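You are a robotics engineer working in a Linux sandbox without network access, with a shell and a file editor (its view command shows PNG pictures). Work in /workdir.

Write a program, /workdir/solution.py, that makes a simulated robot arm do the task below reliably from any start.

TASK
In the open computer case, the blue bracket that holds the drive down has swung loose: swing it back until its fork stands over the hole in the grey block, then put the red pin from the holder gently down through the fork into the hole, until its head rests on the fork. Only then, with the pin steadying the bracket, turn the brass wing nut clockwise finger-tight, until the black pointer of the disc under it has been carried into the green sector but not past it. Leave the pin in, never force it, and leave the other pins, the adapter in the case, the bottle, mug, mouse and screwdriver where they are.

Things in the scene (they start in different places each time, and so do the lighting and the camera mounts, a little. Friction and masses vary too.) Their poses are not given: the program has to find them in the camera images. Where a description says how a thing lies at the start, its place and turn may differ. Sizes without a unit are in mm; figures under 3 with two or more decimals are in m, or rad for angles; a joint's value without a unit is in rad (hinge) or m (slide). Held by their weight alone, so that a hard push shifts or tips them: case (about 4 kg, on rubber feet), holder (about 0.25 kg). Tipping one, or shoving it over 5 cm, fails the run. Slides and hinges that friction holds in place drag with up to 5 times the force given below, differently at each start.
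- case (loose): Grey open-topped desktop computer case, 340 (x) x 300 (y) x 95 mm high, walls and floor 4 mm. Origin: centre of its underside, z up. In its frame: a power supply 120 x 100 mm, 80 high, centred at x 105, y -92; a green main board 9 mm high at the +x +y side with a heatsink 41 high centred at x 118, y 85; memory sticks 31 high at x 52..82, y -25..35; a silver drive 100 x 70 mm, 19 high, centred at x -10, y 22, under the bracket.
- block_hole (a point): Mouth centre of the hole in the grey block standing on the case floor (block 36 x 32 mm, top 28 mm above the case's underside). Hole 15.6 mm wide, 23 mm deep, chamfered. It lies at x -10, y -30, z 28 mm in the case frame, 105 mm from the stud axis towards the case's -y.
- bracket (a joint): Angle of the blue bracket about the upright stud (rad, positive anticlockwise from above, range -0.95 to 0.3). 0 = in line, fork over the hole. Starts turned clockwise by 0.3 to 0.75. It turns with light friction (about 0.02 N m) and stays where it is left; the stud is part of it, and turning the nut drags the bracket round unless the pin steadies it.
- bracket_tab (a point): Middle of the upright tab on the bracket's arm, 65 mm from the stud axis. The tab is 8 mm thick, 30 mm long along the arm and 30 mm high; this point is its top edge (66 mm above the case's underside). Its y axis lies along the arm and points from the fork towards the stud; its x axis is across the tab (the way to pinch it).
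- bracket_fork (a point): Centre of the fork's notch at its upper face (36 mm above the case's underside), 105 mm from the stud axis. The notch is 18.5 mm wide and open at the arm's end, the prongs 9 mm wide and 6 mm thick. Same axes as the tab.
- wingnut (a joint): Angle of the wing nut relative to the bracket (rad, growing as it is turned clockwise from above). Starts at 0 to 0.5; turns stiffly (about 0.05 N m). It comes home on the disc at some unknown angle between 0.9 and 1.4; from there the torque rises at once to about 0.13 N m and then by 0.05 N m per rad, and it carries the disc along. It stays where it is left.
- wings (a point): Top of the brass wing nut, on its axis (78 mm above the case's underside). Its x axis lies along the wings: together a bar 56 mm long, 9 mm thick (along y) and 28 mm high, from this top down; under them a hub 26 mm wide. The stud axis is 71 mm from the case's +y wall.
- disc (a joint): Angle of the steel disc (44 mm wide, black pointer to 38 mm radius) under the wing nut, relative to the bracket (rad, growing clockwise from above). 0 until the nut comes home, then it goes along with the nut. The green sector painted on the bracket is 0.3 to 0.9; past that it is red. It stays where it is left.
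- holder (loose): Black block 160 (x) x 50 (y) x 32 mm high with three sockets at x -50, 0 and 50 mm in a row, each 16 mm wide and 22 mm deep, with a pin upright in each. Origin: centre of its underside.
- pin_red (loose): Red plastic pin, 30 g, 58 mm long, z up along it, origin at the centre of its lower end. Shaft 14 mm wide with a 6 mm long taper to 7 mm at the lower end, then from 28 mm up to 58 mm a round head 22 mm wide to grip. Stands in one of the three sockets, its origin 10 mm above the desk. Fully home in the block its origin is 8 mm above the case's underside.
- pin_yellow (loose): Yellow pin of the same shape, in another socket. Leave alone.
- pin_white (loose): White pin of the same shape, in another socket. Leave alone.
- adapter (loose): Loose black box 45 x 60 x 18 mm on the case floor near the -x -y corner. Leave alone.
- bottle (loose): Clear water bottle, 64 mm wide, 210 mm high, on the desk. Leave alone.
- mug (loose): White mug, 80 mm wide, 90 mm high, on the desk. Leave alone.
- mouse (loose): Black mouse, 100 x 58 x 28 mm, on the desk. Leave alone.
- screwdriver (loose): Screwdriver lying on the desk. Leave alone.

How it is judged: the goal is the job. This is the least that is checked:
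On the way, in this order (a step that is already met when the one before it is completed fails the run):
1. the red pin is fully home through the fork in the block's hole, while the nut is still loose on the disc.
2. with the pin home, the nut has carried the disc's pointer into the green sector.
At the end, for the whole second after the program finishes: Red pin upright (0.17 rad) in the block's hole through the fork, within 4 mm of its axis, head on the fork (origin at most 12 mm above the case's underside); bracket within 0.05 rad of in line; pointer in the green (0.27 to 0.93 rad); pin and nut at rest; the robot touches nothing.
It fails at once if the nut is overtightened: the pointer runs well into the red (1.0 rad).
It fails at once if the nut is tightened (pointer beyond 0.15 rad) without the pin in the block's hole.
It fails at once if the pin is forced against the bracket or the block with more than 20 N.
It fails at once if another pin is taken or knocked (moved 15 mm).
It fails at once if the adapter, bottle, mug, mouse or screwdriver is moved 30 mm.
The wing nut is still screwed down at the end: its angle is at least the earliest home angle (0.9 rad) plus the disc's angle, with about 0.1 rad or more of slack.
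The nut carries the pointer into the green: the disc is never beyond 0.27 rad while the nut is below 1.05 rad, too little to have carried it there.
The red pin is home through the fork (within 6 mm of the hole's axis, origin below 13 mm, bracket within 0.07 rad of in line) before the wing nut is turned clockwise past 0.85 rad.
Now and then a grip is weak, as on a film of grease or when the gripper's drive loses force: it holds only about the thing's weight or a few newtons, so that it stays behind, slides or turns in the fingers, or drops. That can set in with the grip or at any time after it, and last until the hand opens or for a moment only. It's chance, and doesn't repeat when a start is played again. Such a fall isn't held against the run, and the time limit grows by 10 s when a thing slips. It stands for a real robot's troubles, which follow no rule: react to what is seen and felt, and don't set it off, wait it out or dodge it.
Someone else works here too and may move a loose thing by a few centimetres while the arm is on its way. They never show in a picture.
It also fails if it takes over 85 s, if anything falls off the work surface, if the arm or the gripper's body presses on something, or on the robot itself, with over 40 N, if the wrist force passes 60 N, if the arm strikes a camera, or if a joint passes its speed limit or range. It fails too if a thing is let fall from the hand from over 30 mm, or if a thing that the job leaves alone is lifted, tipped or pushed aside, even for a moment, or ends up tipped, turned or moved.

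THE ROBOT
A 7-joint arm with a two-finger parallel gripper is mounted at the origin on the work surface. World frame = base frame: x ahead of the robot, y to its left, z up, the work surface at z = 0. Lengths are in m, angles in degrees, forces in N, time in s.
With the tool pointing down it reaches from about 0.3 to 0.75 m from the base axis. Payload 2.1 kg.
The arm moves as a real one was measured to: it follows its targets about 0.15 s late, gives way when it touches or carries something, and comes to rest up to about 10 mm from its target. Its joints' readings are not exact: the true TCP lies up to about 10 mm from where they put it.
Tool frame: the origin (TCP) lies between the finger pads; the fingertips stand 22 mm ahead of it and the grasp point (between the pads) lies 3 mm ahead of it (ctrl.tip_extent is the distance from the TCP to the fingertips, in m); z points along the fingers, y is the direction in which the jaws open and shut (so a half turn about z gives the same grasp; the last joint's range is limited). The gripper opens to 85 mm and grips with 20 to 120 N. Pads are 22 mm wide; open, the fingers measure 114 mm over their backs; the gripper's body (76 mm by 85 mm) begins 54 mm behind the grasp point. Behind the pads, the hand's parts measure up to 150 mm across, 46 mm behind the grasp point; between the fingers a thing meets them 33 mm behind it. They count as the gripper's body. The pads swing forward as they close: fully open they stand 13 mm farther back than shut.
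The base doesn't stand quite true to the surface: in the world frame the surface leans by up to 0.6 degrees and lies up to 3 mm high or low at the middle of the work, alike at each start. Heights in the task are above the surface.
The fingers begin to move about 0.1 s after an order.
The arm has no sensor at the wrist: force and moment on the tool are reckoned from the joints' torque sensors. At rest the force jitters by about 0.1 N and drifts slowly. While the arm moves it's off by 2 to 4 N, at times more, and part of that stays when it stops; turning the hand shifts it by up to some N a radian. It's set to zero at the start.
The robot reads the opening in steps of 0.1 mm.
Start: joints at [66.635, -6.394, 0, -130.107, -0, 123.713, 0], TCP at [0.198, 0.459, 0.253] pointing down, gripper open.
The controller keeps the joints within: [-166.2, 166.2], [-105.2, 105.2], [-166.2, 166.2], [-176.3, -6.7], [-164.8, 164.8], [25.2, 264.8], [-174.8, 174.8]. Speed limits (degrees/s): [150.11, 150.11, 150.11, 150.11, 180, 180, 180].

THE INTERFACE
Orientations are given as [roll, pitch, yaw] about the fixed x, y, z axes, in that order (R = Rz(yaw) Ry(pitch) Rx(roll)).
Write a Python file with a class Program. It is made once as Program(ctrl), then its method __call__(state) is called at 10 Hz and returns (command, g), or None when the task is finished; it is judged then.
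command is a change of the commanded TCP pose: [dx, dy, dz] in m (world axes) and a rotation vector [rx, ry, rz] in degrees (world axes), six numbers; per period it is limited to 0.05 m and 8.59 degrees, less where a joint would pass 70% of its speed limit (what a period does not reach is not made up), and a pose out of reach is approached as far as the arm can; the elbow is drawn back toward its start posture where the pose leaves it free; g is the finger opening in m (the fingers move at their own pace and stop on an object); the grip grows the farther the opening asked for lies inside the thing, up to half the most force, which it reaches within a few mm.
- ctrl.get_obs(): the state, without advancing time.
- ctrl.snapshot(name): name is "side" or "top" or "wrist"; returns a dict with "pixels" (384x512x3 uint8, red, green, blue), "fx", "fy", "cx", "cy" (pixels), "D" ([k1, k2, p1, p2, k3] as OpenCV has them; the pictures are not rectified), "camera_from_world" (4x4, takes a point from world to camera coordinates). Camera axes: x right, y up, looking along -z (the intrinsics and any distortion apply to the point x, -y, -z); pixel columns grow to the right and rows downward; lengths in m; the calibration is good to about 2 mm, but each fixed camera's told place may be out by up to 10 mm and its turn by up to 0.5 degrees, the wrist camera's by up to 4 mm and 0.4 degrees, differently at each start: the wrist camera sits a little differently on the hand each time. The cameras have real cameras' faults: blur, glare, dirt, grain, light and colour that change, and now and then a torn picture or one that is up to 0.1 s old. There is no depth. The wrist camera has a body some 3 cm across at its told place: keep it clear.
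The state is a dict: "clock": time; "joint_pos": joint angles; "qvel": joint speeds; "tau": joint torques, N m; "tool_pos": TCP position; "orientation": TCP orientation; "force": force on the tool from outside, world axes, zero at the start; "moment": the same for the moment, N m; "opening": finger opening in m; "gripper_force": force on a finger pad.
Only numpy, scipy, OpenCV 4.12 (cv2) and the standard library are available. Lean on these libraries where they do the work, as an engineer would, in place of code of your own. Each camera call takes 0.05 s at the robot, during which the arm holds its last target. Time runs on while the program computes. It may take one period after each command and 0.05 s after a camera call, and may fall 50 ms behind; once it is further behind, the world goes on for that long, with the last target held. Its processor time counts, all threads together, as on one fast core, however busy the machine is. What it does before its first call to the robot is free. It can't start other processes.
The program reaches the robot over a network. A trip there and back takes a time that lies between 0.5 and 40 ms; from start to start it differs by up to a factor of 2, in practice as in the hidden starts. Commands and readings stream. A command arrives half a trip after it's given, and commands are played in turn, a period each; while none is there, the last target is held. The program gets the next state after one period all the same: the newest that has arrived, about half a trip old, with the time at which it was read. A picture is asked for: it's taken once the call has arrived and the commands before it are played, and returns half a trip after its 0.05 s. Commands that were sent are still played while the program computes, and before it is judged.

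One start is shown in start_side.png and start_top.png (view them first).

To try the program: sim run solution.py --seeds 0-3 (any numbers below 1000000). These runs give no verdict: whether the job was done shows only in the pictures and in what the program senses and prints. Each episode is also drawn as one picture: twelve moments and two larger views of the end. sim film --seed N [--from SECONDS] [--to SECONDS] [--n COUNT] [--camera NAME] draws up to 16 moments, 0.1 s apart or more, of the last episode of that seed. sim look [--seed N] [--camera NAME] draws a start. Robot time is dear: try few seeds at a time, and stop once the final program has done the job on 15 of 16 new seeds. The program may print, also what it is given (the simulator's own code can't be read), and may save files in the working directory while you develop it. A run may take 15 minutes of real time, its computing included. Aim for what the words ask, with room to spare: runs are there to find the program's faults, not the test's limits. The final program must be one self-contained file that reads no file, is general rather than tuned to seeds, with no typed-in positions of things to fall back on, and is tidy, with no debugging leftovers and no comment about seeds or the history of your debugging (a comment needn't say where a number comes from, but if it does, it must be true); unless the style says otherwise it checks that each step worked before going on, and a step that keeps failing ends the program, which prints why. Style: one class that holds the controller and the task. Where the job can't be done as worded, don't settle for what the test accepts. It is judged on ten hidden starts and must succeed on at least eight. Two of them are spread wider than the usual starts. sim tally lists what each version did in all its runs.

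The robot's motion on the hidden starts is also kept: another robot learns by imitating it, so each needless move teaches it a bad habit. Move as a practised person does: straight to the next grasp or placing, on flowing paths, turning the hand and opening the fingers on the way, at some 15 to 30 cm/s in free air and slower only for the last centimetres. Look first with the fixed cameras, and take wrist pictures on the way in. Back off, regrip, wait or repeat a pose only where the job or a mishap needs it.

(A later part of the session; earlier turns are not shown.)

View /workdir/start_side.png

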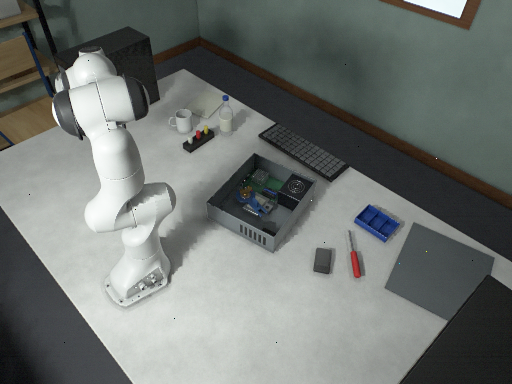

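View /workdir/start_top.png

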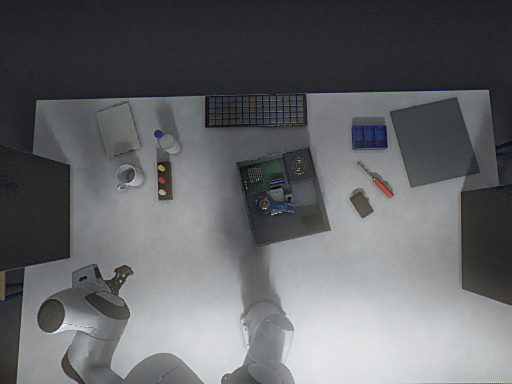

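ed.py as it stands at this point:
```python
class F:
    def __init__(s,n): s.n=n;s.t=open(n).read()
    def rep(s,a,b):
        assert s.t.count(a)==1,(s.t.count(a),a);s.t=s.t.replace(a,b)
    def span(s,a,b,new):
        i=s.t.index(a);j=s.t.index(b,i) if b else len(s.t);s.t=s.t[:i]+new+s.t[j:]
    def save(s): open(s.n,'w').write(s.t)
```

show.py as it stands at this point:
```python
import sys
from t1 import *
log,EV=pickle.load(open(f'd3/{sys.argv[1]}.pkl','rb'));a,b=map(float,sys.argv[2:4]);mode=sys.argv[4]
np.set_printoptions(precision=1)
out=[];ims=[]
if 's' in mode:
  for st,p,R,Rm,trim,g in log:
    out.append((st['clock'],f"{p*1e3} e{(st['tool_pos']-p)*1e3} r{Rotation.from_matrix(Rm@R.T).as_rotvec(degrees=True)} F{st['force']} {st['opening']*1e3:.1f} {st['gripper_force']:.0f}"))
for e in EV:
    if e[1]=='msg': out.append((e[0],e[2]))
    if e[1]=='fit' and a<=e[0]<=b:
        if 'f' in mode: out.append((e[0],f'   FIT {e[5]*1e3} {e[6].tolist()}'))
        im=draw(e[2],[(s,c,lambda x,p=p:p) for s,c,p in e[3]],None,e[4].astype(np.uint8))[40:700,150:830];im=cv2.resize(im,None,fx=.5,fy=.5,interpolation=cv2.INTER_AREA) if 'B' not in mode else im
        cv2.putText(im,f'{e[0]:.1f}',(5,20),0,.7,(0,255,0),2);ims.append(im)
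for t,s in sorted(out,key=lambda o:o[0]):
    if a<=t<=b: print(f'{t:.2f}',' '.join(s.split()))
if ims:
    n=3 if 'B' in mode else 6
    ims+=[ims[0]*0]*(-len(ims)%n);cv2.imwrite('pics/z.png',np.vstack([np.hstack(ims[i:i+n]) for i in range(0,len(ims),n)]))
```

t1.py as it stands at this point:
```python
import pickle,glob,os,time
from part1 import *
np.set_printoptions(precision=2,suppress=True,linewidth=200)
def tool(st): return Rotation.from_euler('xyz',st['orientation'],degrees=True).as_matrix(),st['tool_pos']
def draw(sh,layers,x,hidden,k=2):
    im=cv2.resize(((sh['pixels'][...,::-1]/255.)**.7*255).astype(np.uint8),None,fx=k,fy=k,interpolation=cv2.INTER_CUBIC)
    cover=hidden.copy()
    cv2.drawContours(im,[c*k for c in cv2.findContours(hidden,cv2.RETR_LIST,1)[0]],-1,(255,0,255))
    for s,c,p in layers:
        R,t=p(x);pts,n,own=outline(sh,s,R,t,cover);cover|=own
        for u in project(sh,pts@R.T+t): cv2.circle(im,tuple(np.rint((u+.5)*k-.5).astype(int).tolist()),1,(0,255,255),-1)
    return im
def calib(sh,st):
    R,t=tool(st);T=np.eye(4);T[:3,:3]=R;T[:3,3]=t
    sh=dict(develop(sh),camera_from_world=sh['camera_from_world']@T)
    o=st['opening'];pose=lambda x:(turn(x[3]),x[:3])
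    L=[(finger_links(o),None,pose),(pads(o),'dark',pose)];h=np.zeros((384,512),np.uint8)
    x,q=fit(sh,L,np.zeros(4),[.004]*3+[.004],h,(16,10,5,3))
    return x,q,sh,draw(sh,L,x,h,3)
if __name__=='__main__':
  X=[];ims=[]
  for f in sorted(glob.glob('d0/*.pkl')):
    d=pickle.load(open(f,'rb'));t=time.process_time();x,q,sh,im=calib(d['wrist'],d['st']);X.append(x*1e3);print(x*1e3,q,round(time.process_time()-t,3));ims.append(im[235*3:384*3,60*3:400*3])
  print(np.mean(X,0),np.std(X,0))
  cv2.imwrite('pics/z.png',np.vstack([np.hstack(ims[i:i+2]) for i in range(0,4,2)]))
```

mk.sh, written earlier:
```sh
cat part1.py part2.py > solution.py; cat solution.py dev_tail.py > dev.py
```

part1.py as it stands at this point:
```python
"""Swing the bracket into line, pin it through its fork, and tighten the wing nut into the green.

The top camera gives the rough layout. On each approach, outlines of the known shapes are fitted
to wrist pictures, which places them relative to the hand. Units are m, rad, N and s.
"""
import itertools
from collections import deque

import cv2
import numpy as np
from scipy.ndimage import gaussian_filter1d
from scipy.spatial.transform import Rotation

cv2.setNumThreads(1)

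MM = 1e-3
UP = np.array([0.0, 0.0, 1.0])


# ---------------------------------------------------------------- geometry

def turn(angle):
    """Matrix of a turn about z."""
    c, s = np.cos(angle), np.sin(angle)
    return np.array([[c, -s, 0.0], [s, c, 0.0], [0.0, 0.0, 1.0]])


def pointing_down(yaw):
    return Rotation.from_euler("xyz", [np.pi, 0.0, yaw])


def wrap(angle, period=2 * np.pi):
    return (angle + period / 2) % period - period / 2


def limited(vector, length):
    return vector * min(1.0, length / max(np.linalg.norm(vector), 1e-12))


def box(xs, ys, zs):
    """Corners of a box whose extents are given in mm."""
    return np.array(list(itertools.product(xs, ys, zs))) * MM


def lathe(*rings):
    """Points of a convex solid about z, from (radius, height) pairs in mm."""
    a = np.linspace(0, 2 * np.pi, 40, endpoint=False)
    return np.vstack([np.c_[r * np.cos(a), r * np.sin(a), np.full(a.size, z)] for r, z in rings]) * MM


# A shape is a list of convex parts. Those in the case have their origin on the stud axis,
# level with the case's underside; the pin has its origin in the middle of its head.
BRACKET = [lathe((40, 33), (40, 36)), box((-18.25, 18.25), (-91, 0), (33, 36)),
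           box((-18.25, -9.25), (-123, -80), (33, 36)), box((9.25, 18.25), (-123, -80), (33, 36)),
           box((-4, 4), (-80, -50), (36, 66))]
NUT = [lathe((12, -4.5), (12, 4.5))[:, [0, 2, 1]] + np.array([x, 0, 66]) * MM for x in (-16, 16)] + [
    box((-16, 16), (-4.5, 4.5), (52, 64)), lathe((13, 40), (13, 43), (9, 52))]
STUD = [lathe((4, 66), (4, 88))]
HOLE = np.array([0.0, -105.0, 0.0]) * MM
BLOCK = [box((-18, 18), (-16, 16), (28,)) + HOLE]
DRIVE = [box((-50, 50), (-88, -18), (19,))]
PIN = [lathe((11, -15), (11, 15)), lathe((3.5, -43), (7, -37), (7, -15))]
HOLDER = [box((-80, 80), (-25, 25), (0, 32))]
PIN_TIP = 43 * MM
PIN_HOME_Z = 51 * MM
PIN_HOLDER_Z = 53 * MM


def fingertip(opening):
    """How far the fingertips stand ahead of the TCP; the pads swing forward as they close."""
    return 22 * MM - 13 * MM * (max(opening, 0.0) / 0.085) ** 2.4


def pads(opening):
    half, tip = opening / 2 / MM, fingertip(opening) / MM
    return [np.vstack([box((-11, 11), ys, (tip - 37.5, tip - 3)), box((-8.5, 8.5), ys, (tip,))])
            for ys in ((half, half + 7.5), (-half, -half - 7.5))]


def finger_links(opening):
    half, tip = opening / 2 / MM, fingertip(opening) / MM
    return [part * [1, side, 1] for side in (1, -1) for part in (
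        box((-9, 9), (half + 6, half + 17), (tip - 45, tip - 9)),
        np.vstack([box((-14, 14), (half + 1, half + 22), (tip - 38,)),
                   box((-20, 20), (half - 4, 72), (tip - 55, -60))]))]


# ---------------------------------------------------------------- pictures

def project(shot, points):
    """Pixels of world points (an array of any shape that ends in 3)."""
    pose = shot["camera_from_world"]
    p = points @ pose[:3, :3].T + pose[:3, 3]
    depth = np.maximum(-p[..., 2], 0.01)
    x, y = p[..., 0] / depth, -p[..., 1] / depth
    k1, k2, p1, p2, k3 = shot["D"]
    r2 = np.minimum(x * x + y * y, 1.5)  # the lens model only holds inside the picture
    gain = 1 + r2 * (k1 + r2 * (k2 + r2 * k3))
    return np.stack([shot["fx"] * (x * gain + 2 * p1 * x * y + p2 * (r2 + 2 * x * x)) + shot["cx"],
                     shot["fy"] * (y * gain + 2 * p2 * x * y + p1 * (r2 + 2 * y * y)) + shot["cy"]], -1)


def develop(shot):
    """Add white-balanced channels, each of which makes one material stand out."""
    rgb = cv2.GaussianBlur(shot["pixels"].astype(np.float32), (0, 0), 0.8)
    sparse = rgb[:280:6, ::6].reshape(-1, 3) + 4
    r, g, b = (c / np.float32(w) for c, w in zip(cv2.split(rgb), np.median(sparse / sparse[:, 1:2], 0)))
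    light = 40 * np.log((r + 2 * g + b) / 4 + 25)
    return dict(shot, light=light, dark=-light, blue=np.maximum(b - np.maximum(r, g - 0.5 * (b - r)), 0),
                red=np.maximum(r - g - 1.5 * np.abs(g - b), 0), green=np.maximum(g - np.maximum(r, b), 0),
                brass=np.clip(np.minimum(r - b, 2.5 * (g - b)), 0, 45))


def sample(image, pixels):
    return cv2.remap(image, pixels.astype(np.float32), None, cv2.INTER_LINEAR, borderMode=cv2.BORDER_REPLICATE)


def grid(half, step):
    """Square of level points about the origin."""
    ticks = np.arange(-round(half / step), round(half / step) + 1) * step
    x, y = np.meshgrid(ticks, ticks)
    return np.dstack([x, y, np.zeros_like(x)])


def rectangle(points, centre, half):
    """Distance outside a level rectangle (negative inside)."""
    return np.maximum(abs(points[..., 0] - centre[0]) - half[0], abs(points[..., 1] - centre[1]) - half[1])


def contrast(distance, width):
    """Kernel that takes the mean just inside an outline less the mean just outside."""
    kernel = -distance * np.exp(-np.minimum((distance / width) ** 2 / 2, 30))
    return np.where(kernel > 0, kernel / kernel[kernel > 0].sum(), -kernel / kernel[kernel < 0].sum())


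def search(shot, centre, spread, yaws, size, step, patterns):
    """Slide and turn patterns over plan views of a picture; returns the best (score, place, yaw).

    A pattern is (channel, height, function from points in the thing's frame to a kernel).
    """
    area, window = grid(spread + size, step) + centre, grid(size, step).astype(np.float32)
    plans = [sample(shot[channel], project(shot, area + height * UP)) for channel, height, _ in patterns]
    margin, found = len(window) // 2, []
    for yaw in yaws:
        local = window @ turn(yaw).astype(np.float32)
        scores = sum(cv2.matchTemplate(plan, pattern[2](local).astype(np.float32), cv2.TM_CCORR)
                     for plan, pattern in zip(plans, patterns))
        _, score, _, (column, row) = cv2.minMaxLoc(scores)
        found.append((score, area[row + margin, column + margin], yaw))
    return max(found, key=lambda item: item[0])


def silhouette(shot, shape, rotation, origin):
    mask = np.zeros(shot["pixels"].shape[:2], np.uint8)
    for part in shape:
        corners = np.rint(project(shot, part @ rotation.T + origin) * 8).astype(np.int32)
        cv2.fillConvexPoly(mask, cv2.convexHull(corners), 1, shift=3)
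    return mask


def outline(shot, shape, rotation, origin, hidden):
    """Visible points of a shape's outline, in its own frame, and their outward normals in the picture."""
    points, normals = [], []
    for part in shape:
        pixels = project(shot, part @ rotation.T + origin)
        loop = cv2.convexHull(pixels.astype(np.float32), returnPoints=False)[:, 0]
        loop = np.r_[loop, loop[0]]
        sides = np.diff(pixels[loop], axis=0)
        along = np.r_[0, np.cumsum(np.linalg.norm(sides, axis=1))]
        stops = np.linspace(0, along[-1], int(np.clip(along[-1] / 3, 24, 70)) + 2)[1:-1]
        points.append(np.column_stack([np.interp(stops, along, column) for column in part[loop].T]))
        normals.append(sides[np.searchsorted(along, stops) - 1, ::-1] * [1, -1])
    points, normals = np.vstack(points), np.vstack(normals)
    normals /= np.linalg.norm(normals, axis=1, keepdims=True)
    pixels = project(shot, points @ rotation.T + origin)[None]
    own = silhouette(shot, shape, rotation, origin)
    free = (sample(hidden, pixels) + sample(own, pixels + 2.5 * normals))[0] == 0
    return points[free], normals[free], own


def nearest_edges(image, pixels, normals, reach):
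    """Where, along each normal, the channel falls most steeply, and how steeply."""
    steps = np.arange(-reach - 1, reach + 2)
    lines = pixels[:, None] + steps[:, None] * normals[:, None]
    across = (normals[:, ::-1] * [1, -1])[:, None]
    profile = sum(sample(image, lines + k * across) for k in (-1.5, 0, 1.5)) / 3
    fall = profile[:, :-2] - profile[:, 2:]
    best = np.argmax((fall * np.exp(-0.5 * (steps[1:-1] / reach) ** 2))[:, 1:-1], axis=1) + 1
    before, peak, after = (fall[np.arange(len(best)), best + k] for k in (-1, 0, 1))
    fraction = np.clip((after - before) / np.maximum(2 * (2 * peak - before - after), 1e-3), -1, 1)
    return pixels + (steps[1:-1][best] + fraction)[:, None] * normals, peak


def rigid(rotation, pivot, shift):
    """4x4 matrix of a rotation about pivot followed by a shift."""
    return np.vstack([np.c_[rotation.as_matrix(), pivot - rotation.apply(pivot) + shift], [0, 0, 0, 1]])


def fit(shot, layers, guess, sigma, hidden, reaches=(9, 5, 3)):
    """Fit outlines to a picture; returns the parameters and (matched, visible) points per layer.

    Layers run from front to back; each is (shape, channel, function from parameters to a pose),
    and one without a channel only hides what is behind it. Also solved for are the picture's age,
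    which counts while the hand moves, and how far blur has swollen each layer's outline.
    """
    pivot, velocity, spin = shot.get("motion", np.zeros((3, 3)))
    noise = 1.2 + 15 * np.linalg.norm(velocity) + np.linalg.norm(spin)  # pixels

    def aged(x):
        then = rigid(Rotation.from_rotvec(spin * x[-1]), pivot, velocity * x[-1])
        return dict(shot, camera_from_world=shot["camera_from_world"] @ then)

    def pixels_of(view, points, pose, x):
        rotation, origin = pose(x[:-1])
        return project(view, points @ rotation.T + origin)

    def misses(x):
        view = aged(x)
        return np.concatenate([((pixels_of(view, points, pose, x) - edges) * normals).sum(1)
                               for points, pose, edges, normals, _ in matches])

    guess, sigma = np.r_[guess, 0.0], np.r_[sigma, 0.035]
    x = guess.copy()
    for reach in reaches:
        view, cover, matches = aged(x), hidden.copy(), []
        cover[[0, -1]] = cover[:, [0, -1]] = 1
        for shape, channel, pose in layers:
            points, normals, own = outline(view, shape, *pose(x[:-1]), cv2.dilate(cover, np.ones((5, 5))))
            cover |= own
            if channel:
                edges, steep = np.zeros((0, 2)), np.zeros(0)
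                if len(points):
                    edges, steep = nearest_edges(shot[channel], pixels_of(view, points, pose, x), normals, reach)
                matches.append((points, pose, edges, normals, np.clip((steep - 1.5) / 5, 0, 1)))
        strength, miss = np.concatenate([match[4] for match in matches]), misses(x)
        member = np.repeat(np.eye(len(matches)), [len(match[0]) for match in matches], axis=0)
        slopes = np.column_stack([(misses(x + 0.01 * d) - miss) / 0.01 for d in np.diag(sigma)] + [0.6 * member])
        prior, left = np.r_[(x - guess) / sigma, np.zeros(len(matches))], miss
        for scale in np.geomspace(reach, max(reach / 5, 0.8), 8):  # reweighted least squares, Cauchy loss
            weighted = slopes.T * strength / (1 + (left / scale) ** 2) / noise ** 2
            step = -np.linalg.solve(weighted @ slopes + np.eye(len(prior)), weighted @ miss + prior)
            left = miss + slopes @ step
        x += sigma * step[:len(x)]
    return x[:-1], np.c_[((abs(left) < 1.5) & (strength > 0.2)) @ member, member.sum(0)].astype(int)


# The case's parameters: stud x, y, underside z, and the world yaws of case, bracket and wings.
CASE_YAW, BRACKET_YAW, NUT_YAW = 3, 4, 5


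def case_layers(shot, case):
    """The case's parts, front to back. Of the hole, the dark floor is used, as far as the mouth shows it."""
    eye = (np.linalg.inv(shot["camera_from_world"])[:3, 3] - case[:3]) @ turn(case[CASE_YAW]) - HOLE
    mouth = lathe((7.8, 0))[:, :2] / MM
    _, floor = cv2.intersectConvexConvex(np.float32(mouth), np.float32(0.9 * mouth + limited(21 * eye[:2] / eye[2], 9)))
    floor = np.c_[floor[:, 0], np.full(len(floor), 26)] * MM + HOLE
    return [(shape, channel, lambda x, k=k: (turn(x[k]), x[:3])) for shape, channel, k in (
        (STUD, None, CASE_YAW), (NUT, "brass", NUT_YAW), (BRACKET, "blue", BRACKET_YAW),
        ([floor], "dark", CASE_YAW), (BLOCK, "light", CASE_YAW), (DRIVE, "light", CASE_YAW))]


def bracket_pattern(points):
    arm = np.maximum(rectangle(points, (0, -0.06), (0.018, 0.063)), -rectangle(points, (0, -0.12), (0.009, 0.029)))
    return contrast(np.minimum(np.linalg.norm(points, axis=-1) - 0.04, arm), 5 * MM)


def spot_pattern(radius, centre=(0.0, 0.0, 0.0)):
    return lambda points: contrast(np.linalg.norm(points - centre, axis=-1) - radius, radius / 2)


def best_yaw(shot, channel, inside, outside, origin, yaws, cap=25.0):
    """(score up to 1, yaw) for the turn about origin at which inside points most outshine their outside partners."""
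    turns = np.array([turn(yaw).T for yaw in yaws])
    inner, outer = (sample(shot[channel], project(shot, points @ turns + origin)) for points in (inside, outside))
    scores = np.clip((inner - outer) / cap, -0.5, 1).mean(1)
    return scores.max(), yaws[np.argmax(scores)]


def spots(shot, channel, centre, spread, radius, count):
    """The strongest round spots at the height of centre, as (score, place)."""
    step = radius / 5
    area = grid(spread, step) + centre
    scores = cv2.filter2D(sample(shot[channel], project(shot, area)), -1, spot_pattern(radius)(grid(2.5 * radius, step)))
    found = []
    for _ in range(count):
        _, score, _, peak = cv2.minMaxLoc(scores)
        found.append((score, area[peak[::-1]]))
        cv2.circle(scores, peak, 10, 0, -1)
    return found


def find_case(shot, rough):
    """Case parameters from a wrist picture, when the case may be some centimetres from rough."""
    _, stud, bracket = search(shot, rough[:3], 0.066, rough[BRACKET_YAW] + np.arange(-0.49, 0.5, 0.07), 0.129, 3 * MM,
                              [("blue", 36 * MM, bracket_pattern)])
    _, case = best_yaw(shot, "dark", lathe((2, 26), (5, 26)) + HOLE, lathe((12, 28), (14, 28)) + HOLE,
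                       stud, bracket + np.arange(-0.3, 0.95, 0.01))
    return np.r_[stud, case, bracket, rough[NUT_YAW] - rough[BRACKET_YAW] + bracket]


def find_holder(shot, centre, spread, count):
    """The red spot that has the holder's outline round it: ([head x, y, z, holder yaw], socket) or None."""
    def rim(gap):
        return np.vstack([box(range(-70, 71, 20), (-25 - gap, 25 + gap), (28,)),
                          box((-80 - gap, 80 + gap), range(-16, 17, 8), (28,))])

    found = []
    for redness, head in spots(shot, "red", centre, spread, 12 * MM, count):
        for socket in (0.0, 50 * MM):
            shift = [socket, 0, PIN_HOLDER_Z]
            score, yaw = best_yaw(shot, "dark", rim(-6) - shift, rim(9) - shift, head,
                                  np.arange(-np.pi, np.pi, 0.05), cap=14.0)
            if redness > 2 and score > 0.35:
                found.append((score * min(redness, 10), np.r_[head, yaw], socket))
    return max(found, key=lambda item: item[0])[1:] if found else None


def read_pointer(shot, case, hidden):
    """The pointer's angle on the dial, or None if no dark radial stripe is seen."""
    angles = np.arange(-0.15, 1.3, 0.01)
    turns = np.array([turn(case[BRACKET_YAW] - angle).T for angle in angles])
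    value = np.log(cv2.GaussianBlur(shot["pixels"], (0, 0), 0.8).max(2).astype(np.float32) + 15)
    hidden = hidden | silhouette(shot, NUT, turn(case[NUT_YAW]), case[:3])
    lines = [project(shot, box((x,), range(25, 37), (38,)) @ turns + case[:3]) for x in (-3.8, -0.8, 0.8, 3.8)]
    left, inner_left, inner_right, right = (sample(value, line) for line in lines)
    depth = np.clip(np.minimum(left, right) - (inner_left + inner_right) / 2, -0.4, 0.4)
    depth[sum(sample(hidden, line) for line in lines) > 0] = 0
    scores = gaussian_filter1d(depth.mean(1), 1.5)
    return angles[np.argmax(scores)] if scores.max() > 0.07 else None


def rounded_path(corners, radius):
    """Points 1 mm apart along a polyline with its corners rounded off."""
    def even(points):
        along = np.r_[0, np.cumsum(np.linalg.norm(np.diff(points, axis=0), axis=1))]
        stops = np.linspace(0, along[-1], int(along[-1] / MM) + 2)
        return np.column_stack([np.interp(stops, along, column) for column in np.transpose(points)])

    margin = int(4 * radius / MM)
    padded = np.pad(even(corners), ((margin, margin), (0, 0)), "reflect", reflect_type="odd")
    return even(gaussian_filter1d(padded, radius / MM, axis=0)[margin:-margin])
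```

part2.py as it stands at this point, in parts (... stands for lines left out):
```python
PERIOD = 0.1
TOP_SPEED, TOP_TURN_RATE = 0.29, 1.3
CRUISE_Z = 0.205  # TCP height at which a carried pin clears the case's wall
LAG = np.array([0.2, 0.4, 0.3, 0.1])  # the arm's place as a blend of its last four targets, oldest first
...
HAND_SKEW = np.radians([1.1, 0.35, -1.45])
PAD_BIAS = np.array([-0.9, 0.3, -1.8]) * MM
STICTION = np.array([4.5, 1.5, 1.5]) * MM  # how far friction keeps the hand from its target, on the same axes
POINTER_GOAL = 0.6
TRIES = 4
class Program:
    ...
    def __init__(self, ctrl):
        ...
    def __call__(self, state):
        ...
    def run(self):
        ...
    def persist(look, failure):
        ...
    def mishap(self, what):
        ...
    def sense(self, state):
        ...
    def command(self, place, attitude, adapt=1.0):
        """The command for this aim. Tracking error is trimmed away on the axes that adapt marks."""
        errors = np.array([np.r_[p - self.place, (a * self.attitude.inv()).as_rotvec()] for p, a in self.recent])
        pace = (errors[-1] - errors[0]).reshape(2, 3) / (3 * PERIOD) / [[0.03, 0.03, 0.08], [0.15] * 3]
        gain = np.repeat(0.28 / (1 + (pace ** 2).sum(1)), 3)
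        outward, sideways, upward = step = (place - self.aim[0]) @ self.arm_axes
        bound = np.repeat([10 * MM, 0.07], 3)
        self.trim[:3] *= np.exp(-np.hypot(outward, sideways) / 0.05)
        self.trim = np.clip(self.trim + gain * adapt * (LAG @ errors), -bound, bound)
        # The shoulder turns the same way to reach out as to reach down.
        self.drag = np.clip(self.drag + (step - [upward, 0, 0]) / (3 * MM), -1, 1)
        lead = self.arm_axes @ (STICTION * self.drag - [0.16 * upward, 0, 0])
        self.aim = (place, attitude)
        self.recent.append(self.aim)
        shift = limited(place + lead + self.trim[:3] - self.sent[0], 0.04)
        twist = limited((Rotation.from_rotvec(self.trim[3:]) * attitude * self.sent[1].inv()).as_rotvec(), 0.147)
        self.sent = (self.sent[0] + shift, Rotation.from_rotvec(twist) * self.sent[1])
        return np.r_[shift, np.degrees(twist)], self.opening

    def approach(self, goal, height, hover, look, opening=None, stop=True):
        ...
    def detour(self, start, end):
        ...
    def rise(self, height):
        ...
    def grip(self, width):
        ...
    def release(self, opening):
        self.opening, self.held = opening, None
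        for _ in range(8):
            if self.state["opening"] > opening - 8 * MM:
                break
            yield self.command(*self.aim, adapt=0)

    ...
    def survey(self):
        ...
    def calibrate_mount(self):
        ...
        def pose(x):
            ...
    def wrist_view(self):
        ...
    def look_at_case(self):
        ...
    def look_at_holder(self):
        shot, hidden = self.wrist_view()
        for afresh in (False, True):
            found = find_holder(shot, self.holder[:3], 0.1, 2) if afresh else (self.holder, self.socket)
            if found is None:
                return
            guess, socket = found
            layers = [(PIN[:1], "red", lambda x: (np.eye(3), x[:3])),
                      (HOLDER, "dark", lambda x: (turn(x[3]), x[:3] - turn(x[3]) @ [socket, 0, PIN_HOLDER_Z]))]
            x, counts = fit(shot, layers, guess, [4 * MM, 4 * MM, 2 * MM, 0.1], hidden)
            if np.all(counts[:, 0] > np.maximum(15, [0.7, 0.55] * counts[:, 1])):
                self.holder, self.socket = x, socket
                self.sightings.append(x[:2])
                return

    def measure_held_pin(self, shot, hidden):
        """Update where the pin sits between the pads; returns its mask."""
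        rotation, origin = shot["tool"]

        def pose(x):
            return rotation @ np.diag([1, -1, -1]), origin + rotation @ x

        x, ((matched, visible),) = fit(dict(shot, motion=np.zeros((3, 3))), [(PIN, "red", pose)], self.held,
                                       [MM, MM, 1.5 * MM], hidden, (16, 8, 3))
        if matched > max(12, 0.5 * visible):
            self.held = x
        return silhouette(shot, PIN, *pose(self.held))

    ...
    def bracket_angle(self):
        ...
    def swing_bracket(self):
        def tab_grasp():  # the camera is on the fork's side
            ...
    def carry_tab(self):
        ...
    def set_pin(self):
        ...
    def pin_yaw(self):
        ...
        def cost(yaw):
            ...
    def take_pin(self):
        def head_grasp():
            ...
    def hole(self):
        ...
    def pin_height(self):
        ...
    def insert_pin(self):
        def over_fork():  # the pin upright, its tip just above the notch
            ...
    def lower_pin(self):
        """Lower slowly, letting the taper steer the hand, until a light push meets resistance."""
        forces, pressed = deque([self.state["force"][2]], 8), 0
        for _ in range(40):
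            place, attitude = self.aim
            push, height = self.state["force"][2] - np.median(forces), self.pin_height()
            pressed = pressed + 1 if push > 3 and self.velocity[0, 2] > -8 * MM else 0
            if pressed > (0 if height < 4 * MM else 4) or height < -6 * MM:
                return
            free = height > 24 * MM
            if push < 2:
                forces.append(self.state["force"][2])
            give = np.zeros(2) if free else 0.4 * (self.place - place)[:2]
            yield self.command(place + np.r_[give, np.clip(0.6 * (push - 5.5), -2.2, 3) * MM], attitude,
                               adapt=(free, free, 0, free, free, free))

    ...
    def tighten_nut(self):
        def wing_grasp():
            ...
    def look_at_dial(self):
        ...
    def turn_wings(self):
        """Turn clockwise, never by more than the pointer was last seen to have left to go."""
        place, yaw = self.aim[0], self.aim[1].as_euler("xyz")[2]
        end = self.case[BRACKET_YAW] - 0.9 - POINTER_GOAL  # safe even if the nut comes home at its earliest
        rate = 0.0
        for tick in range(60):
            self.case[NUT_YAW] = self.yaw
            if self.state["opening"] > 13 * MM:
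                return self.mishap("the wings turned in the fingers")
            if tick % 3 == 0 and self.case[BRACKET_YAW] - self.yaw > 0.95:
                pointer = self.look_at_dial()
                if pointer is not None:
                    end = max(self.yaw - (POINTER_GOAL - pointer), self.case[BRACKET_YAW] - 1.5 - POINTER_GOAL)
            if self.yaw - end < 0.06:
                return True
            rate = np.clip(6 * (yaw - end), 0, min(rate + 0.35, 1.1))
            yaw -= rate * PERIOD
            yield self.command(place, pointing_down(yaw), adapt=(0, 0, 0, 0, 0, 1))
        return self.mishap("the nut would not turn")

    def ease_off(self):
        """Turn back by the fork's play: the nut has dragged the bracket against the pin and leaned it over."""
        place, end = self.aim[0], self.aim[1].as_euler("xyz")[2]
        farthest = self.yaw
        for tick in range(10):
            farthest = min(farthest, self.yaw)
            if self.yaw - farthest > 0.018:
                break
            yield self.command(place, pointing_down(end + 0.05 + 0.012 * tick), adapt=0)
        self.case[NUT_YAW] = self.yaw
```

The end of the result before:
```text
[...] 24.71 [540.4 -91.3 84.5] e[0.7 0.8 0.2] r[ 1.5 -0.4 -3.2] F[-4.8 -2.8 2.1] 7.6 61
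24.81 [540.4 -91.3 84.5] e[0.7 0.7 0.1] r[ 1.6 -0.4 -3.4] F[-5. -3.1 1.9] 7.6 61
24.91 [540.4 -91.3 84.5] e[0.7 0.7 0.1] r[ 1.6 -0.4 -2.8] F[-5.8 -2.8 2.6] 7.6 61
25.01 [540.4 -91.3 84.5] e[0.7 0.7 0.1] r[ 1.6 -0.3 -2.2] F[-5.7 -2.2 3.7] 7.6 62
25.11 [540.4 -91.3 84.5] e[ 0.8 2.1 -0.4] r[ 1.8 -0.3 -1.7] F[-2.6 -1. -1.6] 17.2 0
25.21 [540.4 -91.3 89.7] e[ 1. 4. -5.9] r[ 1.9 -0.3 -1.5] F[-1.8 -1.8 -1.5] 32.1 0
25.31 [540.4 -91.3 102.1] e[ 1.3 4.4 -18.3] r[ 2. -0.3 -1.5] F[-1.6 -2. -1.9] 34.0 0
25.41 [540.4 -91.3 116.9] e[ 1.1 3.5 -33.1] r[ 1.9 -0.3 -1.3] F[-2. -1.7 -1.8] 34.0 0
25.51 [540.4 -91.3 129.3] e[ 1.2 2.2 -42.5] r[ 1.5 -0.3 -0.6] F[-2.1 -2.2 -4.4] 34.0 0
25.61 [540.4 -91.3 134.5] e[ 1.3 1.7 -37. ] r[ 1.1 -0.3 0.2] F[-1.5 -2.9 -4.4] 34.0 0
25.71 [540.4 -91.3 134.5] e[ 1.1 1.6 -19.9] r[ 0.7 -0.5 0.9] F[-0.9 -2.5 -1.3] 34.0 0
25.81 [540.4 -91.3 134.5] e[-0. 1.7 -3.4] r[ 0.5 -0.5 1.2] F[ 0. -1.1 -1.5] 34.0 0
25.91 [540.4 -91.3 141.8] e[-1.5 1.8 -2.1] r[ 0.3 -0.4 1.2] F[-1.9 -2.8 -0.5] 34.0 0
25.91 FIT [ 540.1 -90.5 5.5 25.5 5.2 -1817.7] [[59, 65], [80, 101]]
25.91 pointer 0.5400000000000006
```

```bash
cd /workdir; python3 - <<'E'
from ed import F
f=F('part1.py')
f.rep("hidden, reaches=(9, 5, 3)):","hidden, reaches=(9, 5, 3), swell=0.05):")
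f.rep("[0.6 * member]","[swell * member]")
f.rep("how far blur has swollen each layer's outline.","how far blur has swollen each outline (by about swell pixels).")
f.save()
f=F('part2.py')
f.rep("""        gain = np.repeat(0.28 / (1 + (pace ** 2).sum(1)), 3)
""","""        error = adapt * (LAG @ errors) / np.repeat(1 + (pace ** 2).sum(1), 3)  # trusted only at a slow pace
""")
f.rep("gain * adapt * (LAG @ errors)","0.2 * error")
f.rep("[0.16 * upward, 0, 0])","[0.16 * upward, 0, 0]) + 0.35 * error[:3]")
f.rep("[4 * MM, 4 * MM, 2 * MM, 0.1], hidden)","[4 * MM, 4 * MM, 2 * MM / (1 + len(self.sightings)), 0.1], hidden,\n                            swell=0.4)")
f.rep("hidden, (16, 8, 3))","hidden, (16, 8, 3), swell=0.6)")
f.rep("give = np.zeros(2) if free else 0.4 * (self.place - place)[:2]","give = 0.4 * (self.place - place)[:2] if push > 3 else np.zeros(2)")
f.rep("farthest > 0.018","farthest > 0.03");f.rep("end + 0.05 + 0.012 * tick","end + 0.085 + 0.012 * tick")
f.rep("(POINTER_GOAL - pointer), self","(POINTER_GOAL + 0.04 - pointer), self")
f.rep("""        self.opening, self.held = opening, None
""","""        self.opening, self.held = opening, None
        self.trim[:2] *= 0.5  # take the sideways load off the thing
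""")
f.save()
E
cat > r.sh <<'E'
sh mk.sh; sim run ${2:-dev.py} --seeds $1 | grep -v -e drawn -e printed -e 'Done:' | sed 's/(forces.*limit)//; s/ of it while the program computed//' | tr -s ' ' | tr '\n' ' ' | sed 's/seed /\nseed /g'; echo
E
sh r.sh 6-17
```

```text

seed 6: ran (31.08 s, 0.07 s)  peaks : {'wrist_N': 8.99, 'joint_speed': 0.5}  key 43347  END t=25.5 bracket -0.030 nut 1.62 pin [-5.1 -0.5 -1.1] [38 38] ptr 0.120 0.210 None 0.550 0.570 weak [] [] 
seed 7: ran (29.07 s, 0.06 s)  peaks : {'wrist_N': 10.56, 'joint_speed': 0.5}  key 2441  END t=23.5 bracket -0.006 nut 1.90 pin [ 0.1 -0.9 -0.7] [38 38] ptr 0.110 0.170 0.370 0.540 0.560 weak [] [] 
seed 8: ran (29.11 s, 0.07 s)  peaks : {'wrist_N': 10.14, 'joint_speed': 0.5}  key 5824  END t=23.5 bracket 0.012 nut 1.96 pin [ 1.3 -0.4 -0.9] [35 38] ptr 0.070 0.160 0.400 0.550 0.570 weak [] [] 
seed 9: ran (28.22 s, 0.08 s)  peaks : {'wrist_N': 7.7, 'joint_speed': 0.52}  key 76575  END t=22.7 bracket 0.011 nut 1.67 pin [ 1.1 -0.4 -1.4] [38 38] ptr 0.130 0.260 0.460 0.580 0.550 weak [] [] 
seed 10: ran (29.11 s, 0.07 s)  peaks : {'wrist_N': 10.18, 'joint_speed': 0.51}  key 83982  END t=23.5 bracket -0.028 nut 1.55 pin [-5.1 -0. -1.5] [37 37] ptr 0.060 0.350 0.540 0.570 weak [14.1] [16.2] 
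seed 11: ran (29.87 s, 0.09 s)  peaks : {'wrist_N': 8.88, 'joint_speed': 0.51}  key 31146  END t=24.3 bracket -0.029 nut 1.97 pin [-4.7 -0. -1.2] [37 37] ptr 0.100 0.100 0.100 0.390 0.550 0.570 weak [] [] 
seed 12: ran (31.64 s, 0.08 s)  peaks : {'wrist_N': 13.08, 'joint_speed': 0.52}  key 61631  END t=26.1 bracket -0.010 nut 1.96 pin [ 0.1 -0.4 -1.8] [38 38] ptr 0.040 0.080 0.130 0.410 0.540 0.510 weak [] [] 
seed 13: ran (31.75 s, 0.08 s)  peaks : {'wrist_N': 9.41, 'joint_speed': 0.48}  key 78101  END t=26.2 bracket 0.004 nut 1.92 pin [ 1. -0.4 -1.6] [38 38] ptr 0.070 0.110 0.340 0.530 0.590 0.580 weak [] [] 
seed 14: ran (30.75 s, 0.05 s)  peaks : {'wrist_N': 8.28, 'joint_speed': 0.49}  key 49654  END t=25.2 bracket -0.036 nut 1.65 pin [-5.5 0.1 -1.4] [38 38] ptr 0.120 0.410 0.570 0.560 weak [] [] 
seed 15: ran (27.97 s, 0.08 s)  peaks : {'wrist_N': 11.24, 'joint_speed': 0.5}  key 70347  END t=22.4 bracket -0.009 nut 1.68 pin [ 0. -1. -1.7] [38 38] ptr 0.090 0.370 0.550 0.540 weak [] [] 
seed 16: ran (31.92 s, 0.05 s)  peaks : {'wrist_N': 9.28, 'joint_speed': 0.49}  key 67402  END t=26.3 bracket -0.033 nut 1.94 pin [-5.1 -0.1 -1.6] [38 38] ptr 0.050 0.060 0.270 0.530 0.560 weak [] [] 
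seed 17: ran (33.65 s, 0.08 s)  peaks : {'wrist_N': 7.67, 'joint_speed': 0.55}  key 35552  15.4 s: no steady view of the goal from above  19.6 s: no steady view of the goal from above  23.9 s: no steady view of the goal from above  28.1 s: no steady view of the goal from above  STOP the red pin could not be put home  END t=28.1 bracket 0.001 nut -0.01 pin [-0.1 -0.8 0.1] [ 4 40] ptr weak [] [] 12 run
```

```bash
cd /workdir; python3 show.py 35552 5 15.5 sf | cut -c1-130| awk 'NR%3==0 || /FIT/' | head -70; python3 show.py 35552 10 13.6 x; cat > t6.py <<'E'
from t1 import *
for k in (43347,2441,5824,76575,83982,31146,61631,49654,67402):
    log,EV=pickle.load(open(f'd3/{k}.pkl','rb'))
    i=max(j for j,l in enumerate(log) if l[5]<.002)
    y=np.array([np.arctan2(l[3][1,0],l[3][0,0]) for l in log[i-7:i+7]])
    print(k,((y-y.min())*1e3).round(),[round(float(l[0]['moment'][2]),2) for l in log[i-7:i+7]])
E
python3 t6.py
```

View /workdir/pics/z.png

```text
5.20 [ 565.7 -188.7 71.4] e[-3.6 3.7 -0.9] r[ 0.9 -0.6 -4.5] F[-2.5 1. 6.2] 6.7 63
5.50 [ 581.6 -193.2 71.4] e[-16.3 6.7 -0.6] r[ 0.9 -0.7 -15.6] F[ 1.5 -0.6 -2.7] 6.7 62
5.80 [ 587.1 -193.7 71.4] e[-7.6 2.9 -0.5] r[ 0.7 -1.5 -7.4] F[-2. 1.5 0.9] 6.7 62
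6.10 [ 587.7 -193.8 71.4] e[-1.7 1.9 -0.5] r[ 0.8 -1.5 -2. ] F[-2.5 1.9 2.3] 6.7 63
6.10 FIT [ 592.2 -129.2 3.2 -67.7 -86.6 -459.4] [[0, 0], [129, 133], [21, 27], [3, 9], [18, 31]]
6.38 [ 588.3 -193.8 71.4] e[-1.3 1.9 -0.5] r[ 0.8 -1.5 -1.5] F[-1.9 1.1 1.8] 6.7 63
6.68 [ 587.6 -193.8 71.4] e[ 0.9 1.7 -0.5] r[ 0.8 -1.6 0.4] F[-0.9 0.9 1.2] 6.7 63
6.68 FIT [ 592.3 -129.2 3.3 -73.5 -51.2 -419.2] [[0, 0], [124, 133], [18, 22], [2, 26], [20, 29]]
6.97 [ 586.9 -193.7 71.4] e[ 1.8 1.6 -0.6] r[ 0.8 -1.6 1.3] F[-1.1 1. 1.4] 6.7 63
7.27 [ 586. -193.6 71.4] e[ 2.5 1.5 -0.7] r[ 0.9 -1.6 2. ] F[-1.1 1.5 2.9] 6.7 63
7.27 FIT [ 592.4 -129.1 3.3 -75.2 -49.9 -416.4] [[0, 0], [121, 133], [17, 21], [4, 25], [19, 29]]
7.55 [ 585.2 -193.6 71.4] e[ 3.3 1.3 -0.8] r[ 1. -1.7 2.6] F[-1.2 2. 5. ] 6.7 63
7.85 [ 585.2 -193.6 71.4] e[ 2.4 1.3 -0.8] r[ 1. -1.5 1.4] F[-3.6 2.9 8.3] 6.7 64
7.85 FIT [ 592.1 -129.2 3.2 -71.7 -64.9 -438.4] [[0, 0], [122, 133], [21, 26], [1, 9], [20, 31]]
8.14 [ 585.2 -193.6 71.4] e[ 1.3 1.4 -1.3] r[ 1.1 -1.4 0.7] F[-1. -0.7 3.1] 15.0 0
8.44 [ 585.2 -193.6 88.4] e[ 0.2 0.7 -18.9] r[ 1.1 -1.3 0.2] F[0.3 0.1 2.1] 30.0 0
8.74 [ 585.1 -193.3 136.4] e[ 3.1 -0.7 -47.5] r[ 0.2 -1.7 2.6] F[-0.2 1.4 -1. ] 30.0 0
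9.04 [ 567.4 -157.4 202.5] e[ 17.8 -34.8 -60.4] r[ 0.1 -1.3 4. ] F[ 2.1 -0.3 1. ] 42.0 0
9.34 [529. -79.6 205. ] e[ 43.7 -69.5 4.5] r[ 0.8 -0.4 4.2] F[ 1.4 -1.1 2.3] 42.0 0
9.64 [490.5 -1.6 205. ] e[ 38.9 -62.2 -4.6] r[1.1 2.8 4.4] F[ 1.3 -0.7 0.3] 42.0 0
9.94 [452.1 76.3 205. ] e[ 35.9 -63.5 -1.7] r[0.3 3.1 4.3] F[0.7 1.9 2.5] 42.0 0
10.24 [413.6 154.2 205. ] e[ 33.4 -66.6 -1.9] r[-1.3 2.5 4.6] F[1.2 0.1 1.4] 42.0 0
10.54 [375.5 231.6 198.5] e[ 31.8 -68.3 5.1] r[-2. 1.7 4.6] F[ 1.1 -1.1 1.8] 42.0 0
10.74 FIT [ 364.7 253.1 52.9 -2950.5] [[2, 35], [23, 53]]
10.74 FIT [ 382. 244. 52.8 -2914.3] [[35, 35], [19, 49]]
11.03 [364.3 254.2 128.9] e[ 0.8 -0.5 49.4] r[-1.4 0.5 2.6] F[1.2 1.6 3.5] 42.0 0
11.12 FIT [ 365. 253.9 53. -2908.3] [[0, 42], [7, 47]]
11.12 FIT [ 382.4 243.9 52.8 -2871.8] [[42, 42], [36, 46]]
11.51 [381.9 244.2 103.8] e[-7.1 3.6 11.9] r[-0.7 0.6 -1.5] F[0.7 1.1 1.7] 42.0 0
11.51 FIT [ 381.3 245. 52.6 -2869.8] [[53, 53], [22, 44]]
11.51 FIT [ 381. 245.1 52.6 -3076.4] [[53, 53], [6, 45]]
11.70 [382.2 244. 103.8] e[ 0.4 -3.7 0.1] r[-0.6 0.3 -1.9] F[ 0.3 -0.3 1.6] 42.0 0
11.90 FIT [ 381.6 244.7 52.2 -2875.3] [[57, 57], [21, 43]]
11.90 FIT [ 381.6 244.6 52.4 3214.5] [[57, 57], [6, 44]]
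12.18 [382.4 243.9 103.8] e[ 0.3 1.3 -1.1] r[-0.3 -0.1 -1.2] F[ 1. -0.3 2.6] 42.0 0
12.28 FIT [ 381.6 244.8 52.2 -2873.9] [[57, 57], [22, 44]]
12.28 FIT [ 381.6 244.7 52.3 -3054.2] [[57, 57], [6, 44]]
12.67 [382.4 243.9 103.8] e[ 1.5 -0.2 -1.2] r[-0.3 -0.1 -0.1] F[-0.4 0.3 1.7] 42.0 0
12.67 FIT [ 381.7 244.9 52.1 -2875. ] [[57, 57], [21, 43]]
12.67 FIT [ 381.7 244.8 52.1 -3012.2] [[57, 57], [6, 44]]
12.86 [382.4 243.9 103.8] e[ 1.1 0.4 -1.2] r[-0.3 -0.1 0.2] F[0.2 0.1 0.8] 42.0 0
13.06 FIT [ 381.7 245. 52.1 -2873.7] [[57, 57], [20, 42]]
13.06 FIT [ 381.6 244.8 52.3 -3050.9] [[57, 57], [5, 44]]
13.34 [382.4 243.9 103.8] e[ 1.6 -0.5 -1.3] r[-0.4 -0.2 0.3] F[-0. -0.9 1. ] 42.0 0
13.44 FIT [ 381.7 245. 52. -2874.2] [[57, 57], [21, 43]]
13.44 FIT [ 381.7 244.9 52.2 -3077.2] [[57, 57], [7, 44]]
13.82 [382.4 243.9 103.8] e[ 1.3 0.1 -1.3] r[-0.3 -0.1 0.2] F[-0.4 -0.8 -0.1] 42.0 0
13.82 FIT [ 381.7 245.1 52. -2873.9] [[56, 56], [19, 41]]
13.82 FIT [ 381.7 245. 52.2 -2881.4] [[57, 57], [18, 43]]
14.02 [382.4 243.9 103.8] e[ 1.5 0.2 -0.7] r[-0.1 -0.1 0.1] F[-1.2 -0.7 -0. ] 42.0 0
14.22 FIT [ 381.7 245. 52. -2872.9] [[56, 56], [22, 45]]
14.22 FIT [ 381.7 244.9 52.2 -2884.2] [[56, 56], [15, 43]]
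14.50 [382.4 243.9 103.8] e[ 1.4 0.7 -0.4] r[-0. -0. 0.] F[-0.6 -0.2 0. ] 42.0 0
14.60 FIT [ 381.7 245. 52. -2872.5] [[56, 56], [21, 44]]
14.60 FIT [ 381.7 244.9 52. -3006. ] [[56, 56], [7, 45]]
14.98 [382.4 243.9 103.8] e[ 0.8 0.3 -0.2] r[ 0. -0. -0.] F[-0.3 1.2 -0.4] 42.0 0
14.98 FIT [ 381.7 245.1 52. -2872.6] [[56, 56], [21, 44]]
14.98 FIT [ 381.6 244.9 52.1 -2988.7] [[56, 56], [6, 43]]
15.18 [382.4 243.9 103.8] e[ 0.5 0.2 -0.1] r[ 0. -0. -0.] F[ 0.4 1.5 -0.3] 42.0 0
15.47 [382.4 243.9 113.6] e[ 0.4 0.1 -9.9] r[-0. -0. -0.] F[ 0.2 1.4 -0.7] 42.0 0
43347 [72. 50. 30. 18.  0.  0. 16. 29. 41. 52. 61. 65. 67. 69.] [1.32, 1.35, 1.27, 1.19, 1.25, 1.12, 0.98, 1.11, 1.14, 1.08, 1.21, 1.23, 1.26, 1.24]
2441 [94. 60. 28. 16.  0.  1. 16. 27. 39. 50. 59. 64. 66. 68.] [0.07, 0.07, 0.15, 0.15, 0.15, -0.09, -0.27, -0.3, -0.25, -0.28, -0.11, -0.13, -0.13, -0.18]
5824 [84. 56. 28. 17.  0.  0. 13. 22. 33. 45. 54. 59. 61. 65.] [0.66, 0.67, 0.6, 0.66, 0.67, 0.56, 0.28, 0.31, 0.26, 0.19, 0.29, 0.19, 0.19, 0.35]
76575 [222. 157.  64.  38.  18.   0.   7.  25.  39.  51.  60.  63.  65.  67.] [0.46, 0.53, 0.51, 0.58, 0.6, 0.66, 0.39, 0.35, 0.39, 0.35, 0.47, 0.42, 0.32, 0.32]
83982 [151. 107.  67.  30.  16.   0.   3.  21.  35.  47.  55.  58.  60.  61.] [0.1, 0.11, -0.04, 0.11, 0.1, -0.01, -0.21, -0.34, -0.34, -0.3, -0.21, -0.05, -0.02, -0.0]
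31146 [225.  98.  62.  34.   8.   0.   6.  26.  40.  53.  61.  64.  67.  70.] [0.25, 0.23, 0.24, 0.24, 0.28, 0.27, 0.16, 0.11, 0.05, 0.01, -0.03, 0.02, -0.0, -0.01]
61631 [267. 182.  65.  38.  19.   0.   5.  23.  36.  48.  58.  62.  64.  65.] [0.56, 0.48, 0.41, 0.11, 0.44, 0.63, 0.37, 0.39, 0.16, 0.13, 0.01, -0.14, -0.13, 0.0]
49654 [211.  87.  57.  32.   9.   0.   2.  19.  33.  46.  54.  58.  59.  62.] [0.21, 0.28, 0.34, 0.3, 0.22, 0.22, 0.07, 0.15, 0.19, 0.12, 0.19, 0.04, -0.01, 0.0]
67402 [349. 197. 134.  73.  16.   0.   2.  18.  31.  43.  51.  54.  55.  59.] [0.0, 0.27, 0.12, -0.26, 0.11, 0.3, 0.07, 0.02, 0.06, 0.14, -0.27, -0.08, -0.08, -0.02]
```

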